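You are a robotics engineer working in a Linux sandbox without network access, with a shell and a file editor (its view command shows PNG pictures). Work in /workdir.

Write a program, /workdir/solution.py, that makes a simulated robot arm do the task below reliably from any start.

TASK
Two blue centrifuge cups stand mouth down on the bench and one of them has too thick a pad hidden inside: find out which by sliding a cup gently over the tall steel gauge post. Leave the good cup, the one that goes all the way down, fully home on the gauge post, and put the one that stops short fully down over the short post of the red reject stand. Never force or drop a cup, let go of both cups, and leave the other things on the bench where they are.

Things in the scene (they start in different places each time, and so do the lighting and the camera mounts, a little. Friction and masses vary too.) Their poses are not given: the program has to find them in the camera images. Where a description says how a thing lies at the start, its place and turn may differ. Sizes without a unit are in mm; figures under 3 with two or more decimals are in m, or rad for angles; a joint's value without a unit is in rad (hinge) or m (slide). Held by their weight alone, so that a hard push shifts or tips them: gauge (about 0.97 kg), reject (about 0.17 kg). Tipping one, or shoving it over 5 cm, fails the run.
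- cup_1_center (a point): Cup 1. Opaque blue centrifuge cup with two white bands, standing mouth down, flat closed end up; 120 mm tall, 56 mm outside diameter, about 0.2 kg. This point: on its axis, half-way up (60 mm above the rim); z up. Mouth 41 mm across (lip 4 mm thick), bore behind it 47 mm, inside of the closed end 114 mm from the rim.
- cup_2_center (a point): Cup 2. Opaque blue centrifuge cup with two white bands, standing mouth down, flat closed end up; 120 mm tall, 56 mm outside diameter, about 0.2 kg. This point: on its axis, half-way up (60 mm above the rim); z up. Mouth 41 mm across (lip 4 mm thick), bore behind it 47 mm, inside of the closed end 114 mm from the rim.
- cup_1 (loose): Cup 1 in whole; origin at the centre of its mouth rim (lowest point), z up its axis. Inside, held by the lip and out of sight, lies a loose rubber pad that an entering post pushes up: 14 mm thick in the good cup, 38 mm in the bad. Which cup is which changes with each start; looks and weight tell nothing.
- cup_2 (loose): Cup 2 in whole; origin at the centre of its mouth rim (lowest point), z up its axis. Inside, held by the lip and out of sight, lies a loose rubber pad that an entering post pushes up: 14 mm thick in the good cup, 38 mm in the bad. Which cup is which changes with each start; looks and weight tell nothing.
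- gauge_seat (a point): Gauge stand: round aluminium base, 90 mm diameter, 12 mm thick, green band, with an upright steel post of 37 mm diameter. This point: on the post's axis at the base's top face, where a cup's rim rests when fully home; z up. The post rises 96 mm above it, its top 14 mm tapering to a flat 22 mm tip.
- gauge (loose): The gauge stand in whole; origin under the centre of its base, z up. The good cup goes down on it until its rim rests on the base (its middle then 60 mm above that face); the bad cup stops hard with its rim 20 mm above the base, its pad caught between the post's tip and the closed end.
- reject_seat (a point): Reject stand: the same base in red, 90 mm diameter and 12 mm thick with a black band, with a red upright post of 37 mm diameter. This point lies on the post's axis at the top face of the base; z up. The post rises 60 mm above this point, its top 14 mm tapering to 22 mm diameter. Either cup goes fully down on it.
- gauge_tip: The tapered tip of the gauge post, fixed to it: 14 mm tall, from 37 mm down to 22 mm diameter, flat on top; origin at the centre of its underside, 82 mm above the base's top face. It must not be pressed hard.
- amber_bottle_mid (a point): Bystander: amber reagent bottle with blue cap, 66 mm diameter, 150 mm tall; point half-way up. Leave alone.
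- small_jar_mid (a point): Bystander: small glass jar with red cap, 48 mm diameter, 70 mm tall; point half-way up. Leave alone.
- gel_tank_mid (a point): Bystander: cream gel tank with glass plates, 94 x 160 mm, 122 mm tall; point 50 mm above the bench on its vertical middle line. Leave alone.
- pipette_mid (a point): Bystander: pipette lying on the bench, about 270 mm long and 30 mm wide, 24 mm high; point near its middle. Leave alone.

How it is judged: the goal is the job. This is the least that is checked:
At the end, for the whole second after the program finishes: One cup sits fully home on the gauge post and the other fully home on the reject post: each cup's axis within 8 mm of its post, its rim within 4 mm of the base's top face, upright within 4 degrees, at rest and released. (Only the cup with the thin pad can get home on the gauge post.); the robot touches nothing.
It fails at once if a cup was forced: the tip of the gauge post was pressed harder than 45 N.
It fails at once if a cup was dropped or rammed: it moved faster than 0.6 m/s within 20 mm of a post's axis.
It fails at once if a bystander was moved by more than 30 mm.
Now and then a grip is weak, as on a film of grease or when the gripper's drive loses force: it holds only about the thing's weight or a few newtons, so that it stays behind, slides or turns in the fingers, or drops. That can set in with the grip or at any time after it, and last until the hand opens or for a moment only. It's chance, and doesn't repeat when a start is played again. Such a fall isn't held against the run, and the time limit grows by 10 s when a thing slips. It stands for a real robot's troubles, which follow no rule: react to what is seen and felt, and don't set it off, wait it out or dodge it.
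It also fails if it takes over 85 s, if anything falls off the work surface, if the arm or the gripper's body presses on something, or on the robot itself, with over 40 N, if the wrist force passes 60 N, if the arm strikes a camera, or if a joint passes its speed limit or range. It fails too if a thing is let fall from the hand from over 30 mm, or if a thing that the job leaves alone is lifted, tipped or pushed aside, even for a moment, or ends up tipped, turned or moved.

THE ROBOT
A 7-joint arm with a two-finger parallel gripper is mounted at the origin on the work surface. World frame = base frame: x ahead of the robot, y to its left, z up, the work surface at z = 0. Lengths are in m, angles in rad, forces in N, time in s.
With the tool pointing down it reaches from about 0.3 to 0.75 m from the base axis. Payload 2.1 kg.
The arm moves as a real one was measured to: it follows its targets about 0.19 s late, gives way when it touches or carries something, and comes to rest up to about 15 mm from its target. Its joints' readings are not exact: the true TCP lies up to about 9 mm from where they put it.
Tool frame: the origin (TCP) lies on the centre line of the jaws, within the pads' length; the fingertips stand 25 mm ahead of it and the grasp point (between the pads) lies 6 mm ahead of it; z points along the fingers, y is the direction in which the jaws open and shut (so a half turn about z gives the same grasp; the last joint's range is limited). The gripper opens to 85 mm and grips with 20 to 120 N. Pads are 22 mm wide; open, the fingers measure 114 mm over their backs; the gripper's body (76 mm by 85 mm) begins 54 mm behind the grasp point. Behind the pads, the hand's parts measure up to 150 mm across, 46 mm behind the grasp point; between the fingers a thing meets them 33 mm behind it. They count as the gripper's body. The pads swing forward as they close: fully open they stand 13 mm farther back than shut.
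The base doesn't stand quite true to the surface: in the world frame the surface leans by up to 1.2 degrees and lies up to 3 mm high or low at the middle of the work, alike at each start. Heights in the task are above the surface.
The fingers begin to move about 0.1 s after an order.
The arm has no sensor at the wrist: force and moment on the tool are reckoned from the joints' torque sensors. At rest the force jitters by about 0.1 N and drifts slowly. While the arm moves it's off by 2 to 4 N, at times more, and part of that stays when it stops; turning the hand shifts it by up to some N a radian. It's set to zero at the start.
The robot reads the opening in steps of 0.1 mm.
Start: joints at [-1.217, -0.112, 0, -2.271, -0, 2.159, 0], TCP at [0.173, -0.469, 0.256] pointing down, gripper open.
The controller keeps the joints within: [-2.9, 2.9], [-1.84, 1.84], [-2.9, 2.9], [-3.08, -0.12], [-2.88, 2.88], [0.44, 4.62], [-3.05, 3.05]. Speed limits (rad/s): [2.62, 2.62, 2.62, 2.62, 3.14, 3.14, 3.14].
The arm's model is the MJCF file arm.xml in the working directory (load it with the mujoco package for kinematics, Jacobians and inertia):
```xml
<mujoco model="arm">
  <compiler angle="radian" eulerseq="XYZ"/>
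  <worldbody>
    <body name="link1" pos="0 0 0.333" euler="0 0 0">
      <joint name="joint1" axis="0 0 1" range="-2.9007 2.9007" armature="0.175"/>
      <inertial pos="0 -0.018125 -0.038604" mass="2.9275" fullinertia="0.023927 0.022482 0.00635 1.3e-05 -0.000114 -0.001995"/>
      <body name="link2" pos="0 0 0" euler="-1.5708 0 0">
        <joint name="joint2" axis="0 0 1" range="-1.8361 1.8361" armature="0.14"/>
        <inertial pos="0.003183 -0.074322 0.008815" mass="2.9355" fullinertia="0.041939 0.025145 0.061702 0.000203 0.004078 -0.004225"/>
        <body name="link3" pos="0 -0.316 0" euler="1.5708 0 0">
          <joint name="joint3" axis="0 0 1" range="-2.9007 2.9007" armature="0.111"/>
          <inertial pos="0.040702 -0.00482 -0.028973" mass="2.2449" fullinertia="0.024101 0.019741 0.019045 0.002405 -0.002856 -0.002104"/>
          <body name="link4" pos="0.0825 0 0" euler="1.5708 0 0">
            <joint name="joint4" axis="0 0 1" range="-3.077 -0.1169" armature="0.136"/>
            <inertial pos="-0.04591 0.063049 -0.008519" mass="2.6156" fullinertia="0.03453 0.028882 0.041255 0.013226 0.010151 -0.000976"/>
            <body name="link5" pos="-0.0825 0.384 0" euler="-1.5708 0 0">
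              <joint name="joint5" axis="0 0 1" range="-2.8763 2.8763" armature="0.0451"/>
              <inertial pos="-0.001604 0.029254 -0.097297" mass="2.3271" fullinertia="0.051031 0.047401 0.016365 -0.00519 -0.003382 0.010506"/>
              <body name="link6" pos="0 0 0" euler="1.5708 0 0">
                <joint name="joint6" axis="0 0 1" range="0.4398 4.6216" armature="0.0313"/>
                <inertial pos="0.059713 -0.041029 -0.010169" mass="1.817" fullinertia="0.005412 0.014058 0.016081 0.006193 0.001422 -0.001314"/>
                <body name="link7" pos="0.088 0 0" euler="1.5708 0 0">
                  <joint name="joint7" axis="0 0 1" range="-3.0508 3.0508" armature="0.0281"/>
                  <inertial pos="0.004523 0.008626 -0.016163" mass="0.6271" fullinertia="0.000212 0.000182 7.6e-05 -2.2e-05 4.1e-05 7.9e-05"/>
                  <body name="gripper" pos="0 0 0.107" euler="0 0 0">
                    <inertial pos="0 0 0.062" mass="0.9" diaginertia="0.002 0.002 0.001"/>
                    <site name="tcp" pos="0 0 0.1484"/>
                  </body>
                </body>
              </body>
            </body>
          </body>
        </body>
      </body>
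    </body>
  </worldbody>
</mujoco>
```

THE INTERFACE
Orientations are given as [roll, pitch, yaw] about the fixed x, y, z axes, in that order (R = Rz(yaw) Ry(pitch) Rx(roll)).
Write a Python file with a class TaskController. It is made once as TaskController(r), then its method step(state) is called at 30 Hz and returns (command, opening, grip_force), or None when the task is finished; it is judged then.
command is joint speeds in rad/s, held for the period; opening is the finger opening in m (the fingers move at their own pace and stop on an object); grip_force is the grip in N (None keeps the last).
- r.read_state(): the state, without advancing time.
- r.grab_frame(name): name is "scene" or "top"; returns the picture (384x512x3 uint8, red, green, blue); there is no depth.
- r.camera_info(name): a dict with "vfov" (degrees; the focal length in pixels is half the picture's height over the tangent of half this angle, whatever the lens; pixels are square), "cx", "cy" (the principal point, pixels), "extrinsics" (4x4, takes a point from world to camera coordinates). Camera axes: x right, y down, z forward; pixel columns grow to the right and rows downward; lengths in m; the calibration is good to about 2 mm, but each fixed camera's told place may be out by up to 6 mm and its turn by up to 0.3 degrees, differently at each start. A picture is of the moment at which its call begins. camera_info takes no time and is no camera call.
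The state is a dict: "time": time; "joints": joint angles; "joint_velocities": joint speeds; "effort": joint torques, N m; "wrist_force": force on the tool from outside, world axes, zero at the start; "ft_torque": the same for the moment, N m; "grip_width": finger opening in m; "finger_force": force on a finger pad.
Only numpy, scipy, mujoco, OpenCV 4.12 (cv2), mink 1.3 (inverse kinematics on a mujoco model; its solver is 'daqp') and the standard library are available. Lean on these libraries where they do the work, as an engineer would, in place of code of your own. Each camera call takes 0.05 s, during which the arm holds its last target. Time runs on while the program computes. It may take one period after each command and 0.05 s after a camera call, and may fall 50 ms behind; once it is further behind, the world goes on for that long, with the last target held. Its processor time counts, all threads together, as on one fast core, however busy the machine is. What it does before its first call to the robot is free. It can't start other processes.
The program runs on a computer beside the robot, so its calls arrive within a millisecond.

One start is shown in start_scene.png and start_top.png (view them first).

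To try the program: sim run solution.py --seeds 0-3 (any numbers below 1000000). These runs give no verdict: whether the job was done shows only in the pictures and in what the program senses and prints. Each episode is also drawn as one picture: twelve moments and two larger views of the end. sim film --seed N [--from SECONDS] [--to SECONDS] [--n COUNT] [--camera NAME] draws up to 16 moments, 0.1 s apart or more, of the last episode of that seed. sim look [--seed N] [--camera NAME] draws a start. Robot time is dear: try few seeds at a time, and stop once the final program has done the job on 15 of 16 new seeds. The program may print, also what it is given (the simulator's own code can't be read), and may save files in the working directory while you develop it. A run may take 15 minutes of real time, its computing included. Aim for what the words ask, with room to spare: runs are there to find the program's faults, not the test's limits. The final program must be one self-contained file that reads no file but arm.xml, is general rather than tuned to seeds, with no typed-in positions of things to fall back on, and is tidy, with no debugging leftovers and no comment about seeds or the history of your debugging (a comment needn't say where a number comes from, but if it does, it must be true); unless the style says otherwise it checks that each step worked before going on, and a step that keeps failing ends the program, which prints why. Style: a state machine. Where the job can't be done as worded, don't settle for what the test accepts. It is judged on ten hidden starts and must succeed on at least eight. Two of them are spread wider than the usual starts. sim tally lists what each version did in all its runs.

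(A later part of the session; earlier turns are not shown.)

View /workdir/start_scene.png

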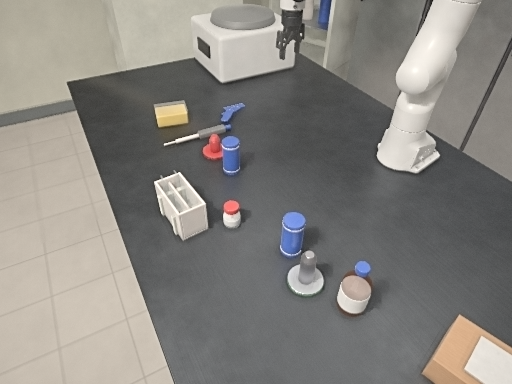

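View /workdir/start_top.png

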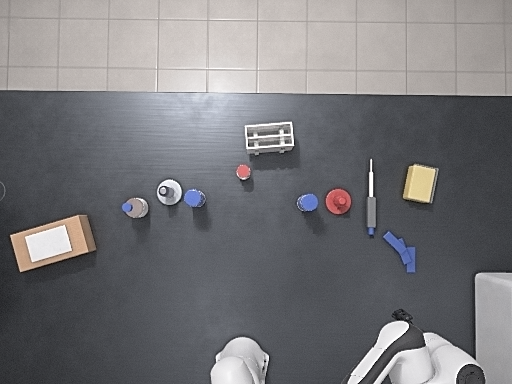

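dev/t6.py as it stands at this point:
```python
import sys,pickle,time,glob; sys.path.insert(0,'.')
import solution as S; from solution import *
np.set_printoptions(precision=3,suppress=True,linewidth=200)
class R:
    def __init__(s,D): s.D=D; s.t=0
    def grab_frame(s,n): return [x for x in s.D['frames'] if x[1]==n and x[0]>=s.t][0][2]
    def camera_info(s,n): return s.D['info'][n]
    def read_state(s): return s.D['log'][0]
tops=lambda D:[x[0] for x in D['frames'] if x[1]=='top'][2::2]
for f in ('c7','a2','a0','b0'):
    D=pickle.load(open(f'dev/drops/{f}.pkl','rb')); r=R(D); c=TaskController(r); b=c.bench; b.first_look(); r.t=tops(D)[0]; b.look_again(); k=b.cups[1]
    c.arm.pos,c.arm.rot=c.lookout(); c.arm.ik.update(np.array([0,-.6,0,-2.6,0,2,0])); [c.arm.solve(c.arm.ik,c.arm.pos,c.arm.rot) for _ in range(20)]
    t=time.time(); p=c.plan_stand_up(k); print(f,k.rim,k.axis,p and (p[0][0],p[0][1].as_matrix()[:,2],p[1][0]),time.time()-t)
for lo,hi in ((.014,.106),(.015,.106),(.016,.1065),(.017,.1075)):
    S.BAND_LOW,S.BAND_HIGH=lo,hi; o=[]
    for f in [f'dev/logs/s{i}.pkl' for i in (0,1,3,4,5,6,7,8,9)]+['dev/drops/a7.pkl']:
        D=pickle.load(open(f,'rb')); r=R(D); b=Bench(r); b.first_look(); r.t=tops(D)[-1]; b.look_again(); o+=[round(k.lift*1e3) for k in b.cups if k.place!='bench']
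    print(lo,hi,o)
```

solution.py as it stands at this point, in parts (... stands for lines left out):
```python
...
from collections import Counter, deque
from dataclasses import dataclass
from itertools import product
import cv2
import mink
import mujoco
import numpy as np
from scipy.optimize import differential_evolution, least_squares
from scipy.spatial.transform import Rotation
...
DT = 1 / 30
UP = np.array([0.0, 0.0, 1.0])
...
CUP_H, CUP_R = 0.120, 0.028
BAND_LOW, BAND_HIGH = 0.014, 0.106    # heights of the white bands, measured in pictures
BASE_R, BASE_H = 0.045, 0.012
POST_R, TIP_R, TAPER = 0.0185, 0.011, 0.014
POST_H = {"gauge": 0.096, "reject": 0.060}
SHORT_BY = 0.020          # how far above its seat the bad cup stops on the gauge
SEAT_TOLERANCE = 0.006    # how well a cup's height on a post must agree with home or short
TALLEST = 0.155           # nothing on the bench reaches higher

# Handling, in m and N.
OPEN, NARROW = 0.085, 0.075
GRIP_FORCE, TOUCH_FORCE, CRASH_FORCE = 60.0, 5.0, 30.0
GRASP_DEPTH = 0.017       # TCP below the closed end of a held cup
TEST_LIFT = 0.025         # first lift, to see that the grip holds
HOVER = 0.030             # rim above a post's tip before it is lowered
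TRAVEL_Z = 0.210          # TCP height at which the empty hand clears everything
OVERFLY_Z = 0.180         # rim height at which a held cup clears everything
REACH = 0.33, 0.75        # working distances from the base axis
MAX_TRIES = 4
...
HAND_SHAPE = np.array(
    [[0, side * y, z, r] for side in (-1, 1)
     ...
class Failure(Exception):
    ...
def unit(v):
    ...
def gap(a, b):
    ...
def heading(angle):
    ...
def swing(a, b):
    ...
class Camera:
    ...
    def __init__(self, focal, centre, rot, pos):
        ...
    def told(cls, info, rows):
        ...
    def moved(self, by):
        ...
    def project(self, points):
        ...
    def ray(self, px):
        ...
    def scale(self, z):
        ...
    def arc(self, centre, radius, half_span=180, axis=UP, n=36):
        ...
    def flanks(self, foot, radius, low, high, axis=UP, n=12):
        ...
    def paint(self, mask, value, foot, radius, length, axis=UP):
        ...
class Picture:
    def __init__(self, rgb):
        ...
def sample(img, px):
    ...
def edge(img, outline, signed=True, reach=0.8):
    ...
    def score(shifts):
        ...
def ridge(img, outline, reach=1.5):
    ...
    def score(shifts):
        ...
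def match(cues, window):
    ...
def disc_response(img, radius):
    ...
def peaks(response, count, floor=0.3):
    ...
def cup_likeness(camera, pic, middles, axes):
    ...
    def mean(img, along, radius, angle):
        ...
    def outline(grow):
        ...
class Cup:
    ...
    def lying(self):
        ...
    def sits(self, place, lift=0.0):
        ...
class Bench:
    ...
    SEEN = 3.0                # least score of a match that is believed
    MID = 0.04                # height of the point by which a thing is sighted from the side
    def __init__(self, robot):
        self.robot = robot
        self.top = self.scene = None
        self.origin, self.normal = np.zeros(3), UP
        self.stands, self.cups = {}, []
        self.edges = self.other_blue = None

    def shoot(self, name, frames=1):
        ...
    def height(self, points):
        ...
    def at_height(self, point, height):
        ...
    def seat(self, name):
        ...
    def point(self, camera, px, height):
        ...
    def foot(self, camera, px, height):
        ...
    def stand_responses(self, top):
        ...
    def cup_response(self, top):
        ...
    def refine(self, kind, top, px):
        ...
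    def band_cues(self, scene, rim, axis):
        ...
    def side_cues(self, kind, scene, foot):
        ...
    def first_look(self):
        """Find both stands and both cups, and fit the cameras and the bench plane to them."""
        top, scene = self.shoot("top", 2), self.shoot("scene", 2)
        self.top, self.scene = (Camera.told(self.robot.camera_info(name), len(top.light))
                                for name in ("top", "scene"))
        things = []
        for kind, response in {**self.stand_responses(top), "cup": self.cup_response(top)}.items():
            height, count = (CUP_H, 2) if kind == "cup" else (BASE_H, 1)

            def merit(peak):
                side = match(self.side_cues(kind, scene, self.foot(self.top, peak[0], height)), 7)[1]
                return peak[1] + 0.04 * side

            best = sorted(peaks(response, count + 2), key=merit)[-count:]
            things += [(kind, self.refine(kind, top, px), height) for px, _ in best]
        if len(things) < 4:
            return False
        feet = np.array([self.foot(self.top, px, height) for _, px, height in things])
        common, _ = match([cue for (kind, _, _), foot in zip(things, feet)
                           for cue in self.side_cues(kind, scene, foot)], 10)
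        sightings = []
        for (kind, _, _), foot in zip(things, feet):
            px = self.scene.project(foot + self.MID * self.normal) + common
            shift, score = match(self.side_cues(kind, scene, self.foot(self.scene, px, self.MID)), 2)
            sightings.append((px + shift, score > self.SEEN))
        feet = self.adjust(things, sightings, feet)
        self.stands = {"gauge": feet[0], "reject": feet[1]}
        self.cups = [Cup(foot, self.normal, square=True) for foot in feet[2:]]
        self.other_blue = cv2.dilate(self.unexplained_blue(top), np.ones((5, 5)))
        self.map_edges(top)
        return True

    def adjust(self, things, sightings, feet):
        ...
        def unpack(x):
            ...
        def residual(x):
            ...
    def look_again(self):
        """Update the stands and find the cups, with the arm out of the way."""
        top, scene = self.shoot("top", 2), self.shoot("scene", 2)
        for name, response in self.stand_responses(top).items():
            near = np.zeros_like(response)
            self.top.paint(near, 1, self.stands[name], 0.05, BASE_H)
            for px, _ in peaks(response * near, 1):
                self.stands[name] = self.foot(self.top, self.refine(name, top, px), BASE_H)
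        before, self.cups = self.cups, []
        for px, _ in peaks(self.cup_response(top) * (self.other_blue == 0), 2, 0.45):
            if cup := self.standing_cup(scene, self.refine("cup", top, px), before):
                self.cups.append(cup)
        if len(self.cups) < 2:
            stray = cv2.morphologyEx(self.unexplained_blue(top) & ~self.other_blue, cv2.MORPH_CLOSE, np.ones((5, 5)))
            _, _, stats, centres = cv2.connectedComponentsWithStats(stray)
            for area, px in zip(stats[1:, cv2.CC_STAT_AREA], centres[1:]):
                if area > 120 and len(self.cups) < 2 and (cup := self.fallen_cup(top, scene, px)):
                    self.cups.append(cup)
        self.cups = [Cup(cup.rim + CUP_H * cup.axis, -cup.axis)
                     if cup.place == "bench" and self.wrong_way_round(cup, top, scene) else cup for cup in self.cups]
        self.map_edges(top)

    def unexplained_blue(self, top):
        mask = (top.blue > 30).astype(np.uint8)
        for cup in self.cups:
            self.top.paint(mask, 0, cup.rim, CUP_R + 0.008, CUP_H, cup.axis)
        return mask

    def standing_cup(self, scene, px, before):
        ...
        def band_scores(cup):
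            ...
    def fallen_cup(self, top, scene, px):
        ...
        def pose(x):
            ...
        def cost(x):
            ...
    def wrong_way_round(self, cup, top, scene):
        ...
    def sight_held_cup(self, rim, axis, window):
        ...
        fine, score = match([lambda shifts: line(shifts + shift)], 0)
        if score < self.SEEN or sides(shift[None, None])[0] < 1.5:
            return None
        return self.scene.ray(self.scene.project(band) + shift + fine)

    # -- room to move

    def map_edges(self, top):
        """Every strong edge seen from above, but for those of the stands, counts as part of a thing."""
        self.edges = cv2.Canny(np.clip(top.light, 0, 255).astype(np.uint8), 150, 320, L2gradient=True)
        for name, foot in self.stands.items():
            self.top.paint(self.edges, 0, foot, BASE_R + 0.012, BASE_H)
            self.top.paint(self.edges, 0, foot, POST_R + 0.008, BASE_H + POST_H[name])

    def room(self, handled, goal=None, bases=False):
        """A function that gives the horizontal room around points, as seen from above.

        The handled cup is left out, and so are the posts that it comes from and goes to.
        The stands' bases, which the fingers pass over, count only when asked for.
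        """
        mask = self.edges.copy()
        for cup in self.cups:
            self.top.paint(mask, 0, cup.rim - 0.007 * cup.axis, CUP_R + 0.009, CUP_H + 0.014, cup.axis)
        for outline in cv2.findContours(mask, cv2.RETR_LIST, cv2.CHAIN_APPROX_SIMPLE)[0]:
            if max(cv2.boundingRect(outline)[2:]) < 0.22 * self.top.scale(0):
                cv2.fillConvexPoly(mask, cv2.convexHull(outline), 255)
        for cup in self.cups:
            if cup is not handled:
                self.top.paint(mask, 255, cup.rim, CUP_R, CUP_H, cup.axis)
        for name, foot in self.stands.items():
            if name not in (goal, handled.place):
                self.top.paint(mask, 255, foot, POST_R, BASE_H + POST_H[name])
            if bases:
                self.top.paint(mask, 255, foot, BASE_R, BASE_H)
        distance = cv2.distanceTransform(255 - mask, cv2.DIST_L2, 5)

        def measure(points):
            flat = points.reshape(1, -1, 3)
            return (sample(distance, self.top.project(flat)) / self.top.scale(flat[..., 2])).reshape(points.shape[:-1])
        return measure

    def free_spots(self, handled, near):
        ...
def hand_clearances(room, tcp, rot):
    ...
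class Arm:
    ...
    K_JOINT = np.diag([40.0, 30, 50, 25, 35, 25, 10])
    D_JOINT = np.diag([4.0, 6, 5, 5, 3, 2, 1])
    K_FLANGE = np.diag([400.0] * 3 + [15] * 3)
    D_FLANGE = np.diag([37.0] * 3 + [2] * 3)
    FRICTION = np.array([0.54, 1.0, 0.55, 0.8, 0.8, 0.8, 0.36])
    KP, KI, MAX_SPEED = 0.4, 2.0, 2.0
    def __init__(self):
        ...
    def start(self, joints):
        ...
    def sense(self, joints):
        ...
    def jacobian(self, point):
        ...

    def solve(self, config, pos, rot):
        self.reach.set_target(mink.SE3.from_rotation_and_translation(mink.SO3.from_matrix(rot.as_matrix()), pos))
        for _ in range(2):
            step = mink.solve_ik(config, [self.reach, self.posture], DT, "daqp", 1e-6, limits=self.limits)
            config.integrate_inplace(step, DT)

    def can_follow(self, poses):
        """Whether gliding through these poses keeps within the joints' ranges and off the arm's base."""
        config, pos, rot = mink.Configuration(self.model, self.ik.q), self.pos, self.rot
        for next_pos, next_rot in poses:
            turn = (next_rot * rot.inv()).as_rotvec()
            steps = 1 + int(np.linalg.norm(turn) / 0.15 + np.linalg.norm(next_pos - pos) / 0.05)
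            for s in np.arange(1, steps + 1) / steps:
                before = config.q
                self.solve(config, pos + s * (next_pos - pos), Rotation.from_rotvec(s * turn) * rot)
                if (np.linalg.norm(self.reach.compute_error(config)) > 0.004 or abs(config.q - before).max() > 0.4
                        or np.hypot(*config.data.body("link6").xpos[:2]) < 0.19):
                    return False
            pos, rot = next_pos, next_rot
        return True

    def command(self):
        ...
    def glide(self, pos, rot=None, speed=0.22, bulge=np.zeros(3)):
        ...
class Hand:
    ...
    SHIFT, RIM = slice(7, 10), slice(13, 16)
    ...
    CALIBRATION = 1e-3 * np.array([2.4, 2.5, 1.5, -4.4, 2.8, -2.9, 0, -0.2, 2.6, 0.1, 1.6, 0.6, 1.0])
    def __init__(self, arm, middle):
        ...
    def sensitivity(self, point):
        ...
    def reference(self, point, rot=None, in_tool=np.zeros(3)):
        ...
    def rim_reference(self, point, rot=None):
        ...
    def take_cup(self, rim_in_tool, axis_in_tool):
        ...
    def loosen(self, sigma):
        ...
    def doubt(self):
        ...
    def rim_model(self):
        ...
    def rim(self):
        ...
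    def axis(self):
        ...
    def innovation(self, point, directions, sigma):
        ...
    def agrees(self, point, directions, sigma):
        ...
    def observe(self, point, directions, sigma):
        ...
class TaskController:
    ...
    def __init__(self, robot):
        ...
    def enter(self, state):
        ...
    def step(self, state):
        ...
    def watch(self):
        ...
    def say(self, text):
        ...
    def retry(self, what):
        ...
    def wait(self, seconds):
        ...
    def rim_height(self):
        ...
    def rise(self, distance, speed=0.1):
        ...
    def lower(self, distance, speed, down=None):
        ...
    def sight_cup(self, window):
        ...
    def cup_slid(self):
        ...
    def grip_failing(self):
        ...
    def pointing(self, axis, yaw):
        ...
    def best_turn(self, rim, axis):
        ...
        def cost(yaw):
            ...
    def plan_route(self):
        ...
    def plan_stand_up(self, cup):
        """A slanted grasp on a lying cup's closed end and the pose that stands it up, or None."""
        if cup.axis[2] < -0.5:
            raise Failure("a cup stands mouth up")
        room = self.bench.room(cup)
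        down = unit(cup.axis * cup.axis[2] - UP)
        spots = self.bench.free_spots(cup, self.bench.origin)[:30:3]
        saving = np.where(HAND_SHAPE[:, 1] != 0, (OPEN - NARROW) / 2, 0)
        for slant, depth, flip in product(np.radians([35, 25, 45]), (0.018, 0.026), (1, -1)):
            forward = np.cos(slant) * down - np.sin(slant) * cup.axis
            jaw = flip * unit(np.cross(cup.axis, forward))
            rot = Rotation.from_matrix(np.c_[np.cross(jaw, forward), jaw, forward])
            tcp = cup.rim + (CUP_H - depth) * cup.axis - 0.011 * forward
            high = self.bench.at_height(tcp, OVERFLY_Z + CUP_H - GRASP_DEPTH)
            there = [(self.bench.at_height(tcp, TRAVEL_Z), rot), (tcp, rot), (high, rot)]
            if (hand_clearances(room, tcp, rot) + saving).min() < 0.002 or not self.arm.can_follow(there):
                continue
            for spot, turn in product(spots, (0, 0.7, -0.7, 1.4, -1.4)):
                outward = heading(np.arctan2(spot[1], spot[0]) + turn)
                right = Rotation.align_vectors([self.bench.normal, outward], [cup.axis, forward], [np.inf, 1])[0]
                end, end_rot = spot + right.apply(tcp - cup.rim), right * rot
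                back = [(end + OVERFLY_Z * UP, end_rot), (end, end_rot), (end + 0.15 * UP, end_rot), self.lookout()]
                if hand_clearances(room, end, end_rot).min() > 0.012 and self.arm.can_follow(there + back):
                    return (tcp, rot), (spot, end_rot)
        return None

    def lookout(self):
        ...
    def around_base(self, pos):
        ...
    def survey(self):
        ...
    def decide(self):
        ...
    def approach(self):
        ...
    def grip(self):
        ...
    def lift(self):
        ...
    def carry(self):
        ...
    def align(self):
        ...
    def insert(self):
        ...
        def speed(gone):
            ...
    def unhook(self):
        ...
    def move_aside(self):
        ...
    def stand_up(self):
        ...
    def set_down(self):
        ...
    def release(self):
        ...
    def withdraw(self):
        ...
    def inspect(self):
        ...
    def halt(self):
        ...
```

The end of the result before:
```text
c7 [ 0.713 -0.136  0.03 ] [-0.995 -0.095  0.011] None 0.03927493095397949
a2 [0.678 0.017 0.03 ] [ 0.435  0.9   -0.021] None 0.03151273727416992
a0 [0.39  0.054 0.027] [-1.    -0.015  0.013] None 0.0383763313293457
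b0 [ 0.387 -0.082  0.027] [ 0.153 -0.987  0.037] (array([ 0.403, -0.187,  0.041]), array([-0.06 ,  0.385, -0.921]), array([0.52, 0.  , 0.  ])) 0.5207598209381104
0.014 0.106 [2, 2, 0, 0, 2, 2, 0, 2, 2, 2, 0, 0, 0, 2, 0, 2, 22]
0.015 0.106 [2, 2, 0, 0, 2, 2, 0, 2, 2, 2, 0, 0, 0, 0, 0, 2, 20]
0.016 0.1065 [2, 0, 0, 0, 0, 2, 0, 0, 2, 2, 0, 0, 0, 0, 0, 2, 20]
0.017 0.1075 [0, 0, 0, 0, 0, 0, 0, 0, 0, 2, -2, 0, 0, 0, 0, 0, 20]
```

```bash
cd /workdir; sed -i 's/^BAND_LOW, BAND_HIGH = .*/BAND_LOW, BAND_HIGH = 0.0165, 0.107   # heights of the white bands, measured in pictures/' solution.py
cat > dev/t7.py <<'E'
exec(open('dev/t6.py').read().split("for f in ('c7'")[0])
for f in ('c7','a2','a0','b0'):
    D=pickle.load(open(f'dev/drops/{f}.pkl','rb')); r=R(D); c=TaskController(r); b=c.bench; b.first_look(); r.t=tops(D)[0]; b.look_again(); cup=b.cups[1]
    c.arm.pos,c.arm.rot=c.lookout(); c.arm.ik.update(np.array([0,-.6,0,-2.6,0,2,0])); [c.arm.solve(c.arm.ik,c.arm.pos,c.arm.rot) for _ in range(20)]
    room=b.room(cup); down = unit(cup.axis * cup.axis[2] - UP); print(f)
    for slant,depth in ((35,.018),(25,.018),(0,.02),(0,.04),(0,.06),(0,.08),(0,.1)):
        slant=np.radians(slant); ok=[]
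        for flip in (1,-1):
            forward = np.cos(slant) * down - np.sin(slant) * cup.axis; jaw = flip * unit(np.cross(cup.axis, forward)); rot = Rotation.from_matrix(np.c_[np.cross(jaw, forward), jaw, forward]); tcp = cup.rim + (CUP_H - depth) * cup.axis - 0.011 * forward
            ok.append(c.arm.can_follow([(b.at_height(tcp,.21),rot),(tcp,rot)]))
        print('  ',round(np.degrees(slant)),depth,(hand_clearances(room,tcp,rot)*1e3).round(),ok)
E
python dev/t7.py
```

```text
c7
   35 0.018 [-12. -15.  -6.  25.  14.   6. -11.   3.  17.  inf] [True, True]
   25 0.018 [-12. -15. -14.  25.  17.  10. -15.  -6.  -3.  inf] [True, True]
   0 0.02 [-12. -15. -19.  28.  28.  28. -23. -19.  inf  inf] [True, True]
   0 0.04 [-12. -15. -19.  45.  37.  26. -14. -12.  inf  inf] [True, True]
   0 0.06 [  2.  -2. -10.  27.  19.   8.  -2.   1.  inf  inf] [True, True]
   0 0.08 [ 18.  13.   8.   7.  -1. -11. -20. -16.  inf  inf] [True, True]
   0 0.1 [ 17.  17.  17. -11. -15. -19. -38. -34.  inf  inf] [True, True]
a2
   35 0.018 [ 20.   7.  -1. -12. -15. -19.   1.  24.  44.  inf] [False, False]
   25 0.018 [ 20.   8.  -2. -12. -15. -19.  -8.   8.  24.  inf] [False, False]
   0 0.02 [ 21.  14.   5. -12. -15. -19. -28. -22.  inf  inf] [True, True]
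   0 0.04 [ 35.  27.  16. -10. -15. -19. -22. -17.  inf  inf] [True, True]
   0 0.06 [ 51.  43.  33. -12. -15. -19. -29. -24.  inf  inf] [True, True]
   0 0.08 [ 42.  40.  37. -12. -16. -20. -25. -19.  inf  inf] [True, True]
   0 0.1 [ 23.  22.  19.  -4. -15. -19. -16. -10.  inf  inf] [True, True]
a0
   35 0.018 [ 66.  57.  46. -12. -15. -19. -39. -40. -29.  inf] [False, False]
   25 0.018 [ 67.  59.  50. -12. -15. -19. -34. -43. -37.  inf] [False, False]
   0 0.02 [ 67.  66.  63. -12. -15. -19. -20. -15.  inf  inf] [False, False]
   0 0.04 [ 71.  69.  69. -12. -15. -19. -16. -11.  inf  inf] [True, False]
   0 0.06 [ 75.  73.  73.   1.  -4. -11. -12.  -6.  inf  inf] [True, False]
   0 0.08 [80. 78. 77. 22. 16.  9. -3.  4. inf inf] [True, False]
   0 0.1 [89. 86. 84. 42. 37. 30. 13. 20. inf inf] [True, False]
b0
   35 0.018 [ 86.  84.  81. 118. 115.  92.  49.  26.  -7.  inf] [True, True]
   25 0.018 [ 86.  82.  78. 118. 119.  99.  61.  43.  16.  inf] [True, True]
   0 0.02 [ 85.  78.  68. 115. 108.  99. 100. 100.  inf  inf] [True, True]
   0 0.04 [84. 77. 66. 97. 90. 81. 87. 85. inf inf] [True, True]
   0 0.06 [84. 76. 65. 81. 73. 63. 68. 69. inf inf] [True, True]
   0 0.08 [86. 78. 67. 65. 57. 47. 53. 54. inf inf] [True, True]
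   0 0.1 [92. 84. 73. 49. 41. 31. 38. 39. inf inf] [True, True]
```

```bash
cd /workdir; python - <<'E'
s=open('solution.py').read()
def rep(a,b):
    global s
    assert s.count(a)==1,(s.count(a),a); s=s.replace(a,b)
rep('''else cup for cup in self.cups]
        self.map_edges(top)
''','''else cup for cup in self.cups]
''')
rep("        self.map_edges(top)\n","        self.map_bystanders(top)\n")
rep("self.edges = self.other_blue = None","self.bystanders = self.other_blue = None      # masks in the top picture")
a=s.index("    def map_edges"); b=s.index("    def room(")
s=s[:a]+'''    def map_bystanders(self, top):
        """Whatever has strong edges from above and is neither a cup nor a stand is kept clear of."""
        mask = cv2.Canny(np.clip(top.light, 0, 255).astype(np.uint8), 150, 320, L2gradient=True)
        for name, foot in self.stands.items():
            self.top.paint(mask, 0, foot, BASE_R + 0.012, BASE_H)
            self.top.paint(mask, 0, foot, POST_R + 0.008, BASE_H + POST_H[name])
        for cup in self.cups:
            self.top.paint(mask, 0, cup.rim, CUP_R + 0.009, CUP_H)
        for outline in cv2.findContours(mask, cv2.RETR_LIST, cv2.CHAIN_APPROX_SIMPLE)[0]:
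            if max(cv2.boundingRect(outline)[2:]) < 0.22 * self.top.scale(0):
                cv2.fillConvexPoly(mask, cv2.convexHull(outline), 255)
        self.bystanders = mask

'''+s[b:]
a=s.index("        mask = self.edges.copy()"); b=s.index("        for cup in self.cups:\n            if cup is not handled")
s=s[:a]+"        mask = self.bystanders.copy()\n"+s[b:]
rep('''    def can_follow(self, poses):
        """Whether gliding through these poses keeps within the joints' ranges and off the arm's base."""
''','''    def can_follow(self, poses, room):
        """Whether gliding through these poses keeps within the joints' ranges, with the wrist clear."""
''')
rep('''                if (np.linalg.norm(self.reach.compute_error(config)) > 0.004 or abs(config.q - before).max() > 0.4
                        or np.hypot(*config.data.body("link6").xpos[:2]) < 0.19):
                    return False
''','''                if np.linalg.norm(self.reach.compute_error(config)) > 0.004 or abs(config.q - before).max() > 0.4:
                    return False
                wrist = config.data.body("link6").xpos
                if np.hypot(*wrist[:2]) < 0.19 or wrist[2] < 0.13 or (wrist[2] < TALLEST + 0.08 and room(wrist) < 0.09):
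                    return False
''')
rep("self.arm.can_follow(there)","self.arm.can_follow(there, room)")
rep("self.arm.can_follow(there + back)","self.arm.can_follow(there + back, room)")
rep("OPEN, NARROW = 0.085, 0.075","OPEN, NARROW = 0.085, 0.072")
rep("product(np.radians([35, 25, 45]), (0.018, 0.026), (1, -1))","product(np.radians([35, 25, 45]), (0.018, 0.012, 0.026), (1, -1))")
open('solution.py','w').write(s)
E
sed -i 's/(tcp,rot)\]))/(tcp,rot)],room))/' dev/t7.py; python dev/t7.py | grep -E "^[a-c]|35|25 0"; sed -i '/^for lo,hi/,$d' dev/t6.py; python dev/t6.py
cat > dev/t8.py <<'E'
exec(open('dev/t6.py').read().split("for f in ('c7'")[0])
rng=np.random.default_rng(0); res=[]
for i in (0,3,5,6,8,9):
    D=pickle.load(open(f'dev/logs/s{i}.pkl','rb')); r=R(D); c=TaskController(r); b=c.bench; b.first_look(); other=b.cups[1]; n=0
    c.arm.pos,c.arm.rot=c.lookout(); c.arm.ik.update(np.array([0,-.6,0,-2.6,0,2,0])); [c.arm.solve(c.arm.ik,c.arm.pos,c.arm.rot) for _ in range(20)]
    while n<10:
        mid=np.array([rng.uniform(.36,.68),rng.uniform(-.28,.28),.028]); a=heading(rng.uniform(-np.pi,np.pi)); k=Cup(mid-.06*a,a); b.cups=[other,k]
        if b.room(k,bases=True)(mid+np.linspace(-.04,.04,5)[:,None]*a).min()<.03: continue
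        n+=1; t=time.time(); p=c.plan_stand_up(k); res.append((p is not None,time.time()-t))
        if p is None or res[-1][1]>1.5: print(i,mid,a,res[-1])
print(np.mean(res,0),np.max(res,0))
E
python dev/t8.py
```

```text
c7
   35 0.018 [-12. -15.  -6.  60.  64.  65.  -4.  18.  38.  inf] [True, True]
   25 0.018 [-12. -15. -14.  60.  63.  63. -15.  -1.   9.  inf] [True, True]
a2
   35 0.018 [ 36.  24.   8. -12. -15. -19.  -0.  24.  44.  inf] [False, False]
   25 0.018 [ 37.  25.  11. -12. -15. -19. -10.   8.  23.  inf] [False, False]
   0 0.04 [ 50.  42.  31. -12. -15. -19. -39. -35.  inf  inf] [True, True]
   0 0.08 [ 39.  38.  35. -12. -15. -19. -28. -22.  inf  inf] [True, True]
a0
   35 0.018 [180. 158. 133. 125. 133. 138.  86.  61.  25.  inf] [False, False]
   25 0.018 [180. 161. 140. 125. 129. 132.  97.  78.  49.  inf] [False, False]
b0
   35 0.018 [ 86.  84.  81. 135. 115.  92.  49.  26.  -7.  inf] [True, True]
   25 0.018 [ 86.  82.  78. 136. 119.  99.  61.  43.  16.  inf] [True, True]
c7 [ 0.715 -0.135  0.03 ] [-0.995 -0.1    0.017] None 0.030076026916503906
a2 [0.679 0.019 0.032] [ 0.438  0.898 -0.037] None 0.03401803970336914
a0 [0.391 0.053 0.027] [-0.999 -0.012  0.034] None 0.16506099700927734
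b0 [ 0.387 -0.083  0.028] [ 0.16  -0.986  0.049] (array([ 0.404, -0.188,  0.043]), array([-0.06 ,  0.373, -0.926]), array([0.459, 0.032, 0.   ])) 0.4461984634399414
0 [0.554 0.129 0.028] [0.963 0.271 0.   ] (True, 2.398350477218628)
0 [ 0.456 -0.043  0.028] [-0.984 -0.177  0.   ] (False, 0.3675541877746582)
0 [0.474 0.04  0.028] [ 0.436 -0.9    0.   ] (False, 0.021410703659057617)
0 [ 0.645 -0.153  0.028] [0.715 0.699 0.   ] (False, 0.021383285522460938)
0 [0.437 0.211 0.028] [-0.933 -0.36   0.   ] (False, 0.021224021911621094)
5 [0.369 0.123 0.028] [-0.995 -0.1    0.   ] (False, 0.23820924758911133)
5 [0.381 0.191 0.028] [-0.913 -0.407  0.   ] (False, 0.26422667503356934)
5 [ 0.667 -0.073  0.028] [0.946 0.325 0.   ] (False, 0.03589916229248047)
5 [0.55  0.195 0.028] [-0.611 -0.792  0.   ] (False, 0.03536868095397949)
5 [0.49  0.23  0.028] [-0.964 -0.267  0.   ] (False, 0.48033905029296875)
5 [ 0.623 -0.047  0.028] [-0.481  0.877  0.   ] (False, 0.03255295753479004)
5 [ 0.363 -0.076  0.028] [-0.88  -0.474  0.   ] (False, 0.3186187744140625)
6 [ 0.569 -0.127  0.028] [0.293 0.956 0.   ] (False, 0.03341341018676758)
6 [0.516 0.267 0.028] [-0.161  0.987  0.   ] (False, 0.034598350524902344)
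6 [0.574 0.12  0.028] [-0.498 -0.867  0.   ] (False, 0.0339207649230957)
6 [0.487 0.23  0.028] [0.927 0.376 0.   ] (False, 0.03522610664367676)
6 [ 0.545 -0.171  0.028] [0.987 0.163 0.   ] (False, 0.0353238582611084)
6 [ 0.527 -0.23   0.028] [-0.994  0.113  0.   ] (False, 0.0352931022644043)
6 [0.673 0.05  0.028] [ 0.424 -0.906  0.   ] (False, 0.035738468170166016)
8 [ 0.592 -0.231  0.028] [ 0.791 -0.612  0.   ] (False, 0.39649510383605957)
8 [0.605 0.233 0.028] [-0.696 -0.718  0.   ] (False, 0.027062177658081055)
8 [ 0.384 -0.241  0.028] [-0.679  0.734  0.   ] (False, 0.3186819553375244)
8 [0.507 0.004 0.028] [-0.247  0.969  0.   ] (False, 0.027781009674072266)
8 [0.57  0.232 0.028] [-0.917 -0.399  0.   ] (False, 0.09068012237548828)
8 [0.678 0.157 0.028] [ 0.996 -0.091  0.   ] (False, 0.3446624279022217)
8 [0.495 0.211 0.028] [-0.855 -0.519  0.   ] (False, 0.5309844017028809)
9 [0.463 0.166 0.028] [-0.154 -0.988  0.   ] (False, 0.027199745178222656)
9 [ 0.476 -0.046  0.028] [0.966 0.257 0.   ] (False, 0.027088165283203125)
9 [ 0.396 -0.052  0.028] [-1.    -0.002  0.   ] (False, 0.2624192237854004)
9 [ 0.585 -0.115  0.028] [-0.111  0.994  0.   ] (False, 0.03972458839416504)
9 [ 0.543 -0.227  0.028] [ 0.776 -0.631  0.   ] (False, 0.03113532066345215)
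9 [ 0.384 -0.013  0.028] [ 0.901 -0.434  0.   ] (False, 0.03150200843811035)
9 [ 0.472 -0.184  0.028] [ 0.777 -0.629  0.   ] (False, 0.03228044509887695)
9 [0.401 0.127 0.028] [ 0.188 -0.982  0.   ] (False, 0.03525996208190918)
9 [0.421 0.203 0.028] [0.919 0.394 0.   ] (False, 0.03523111343383789)
[0.433 0.216] [1.    2.398]
```

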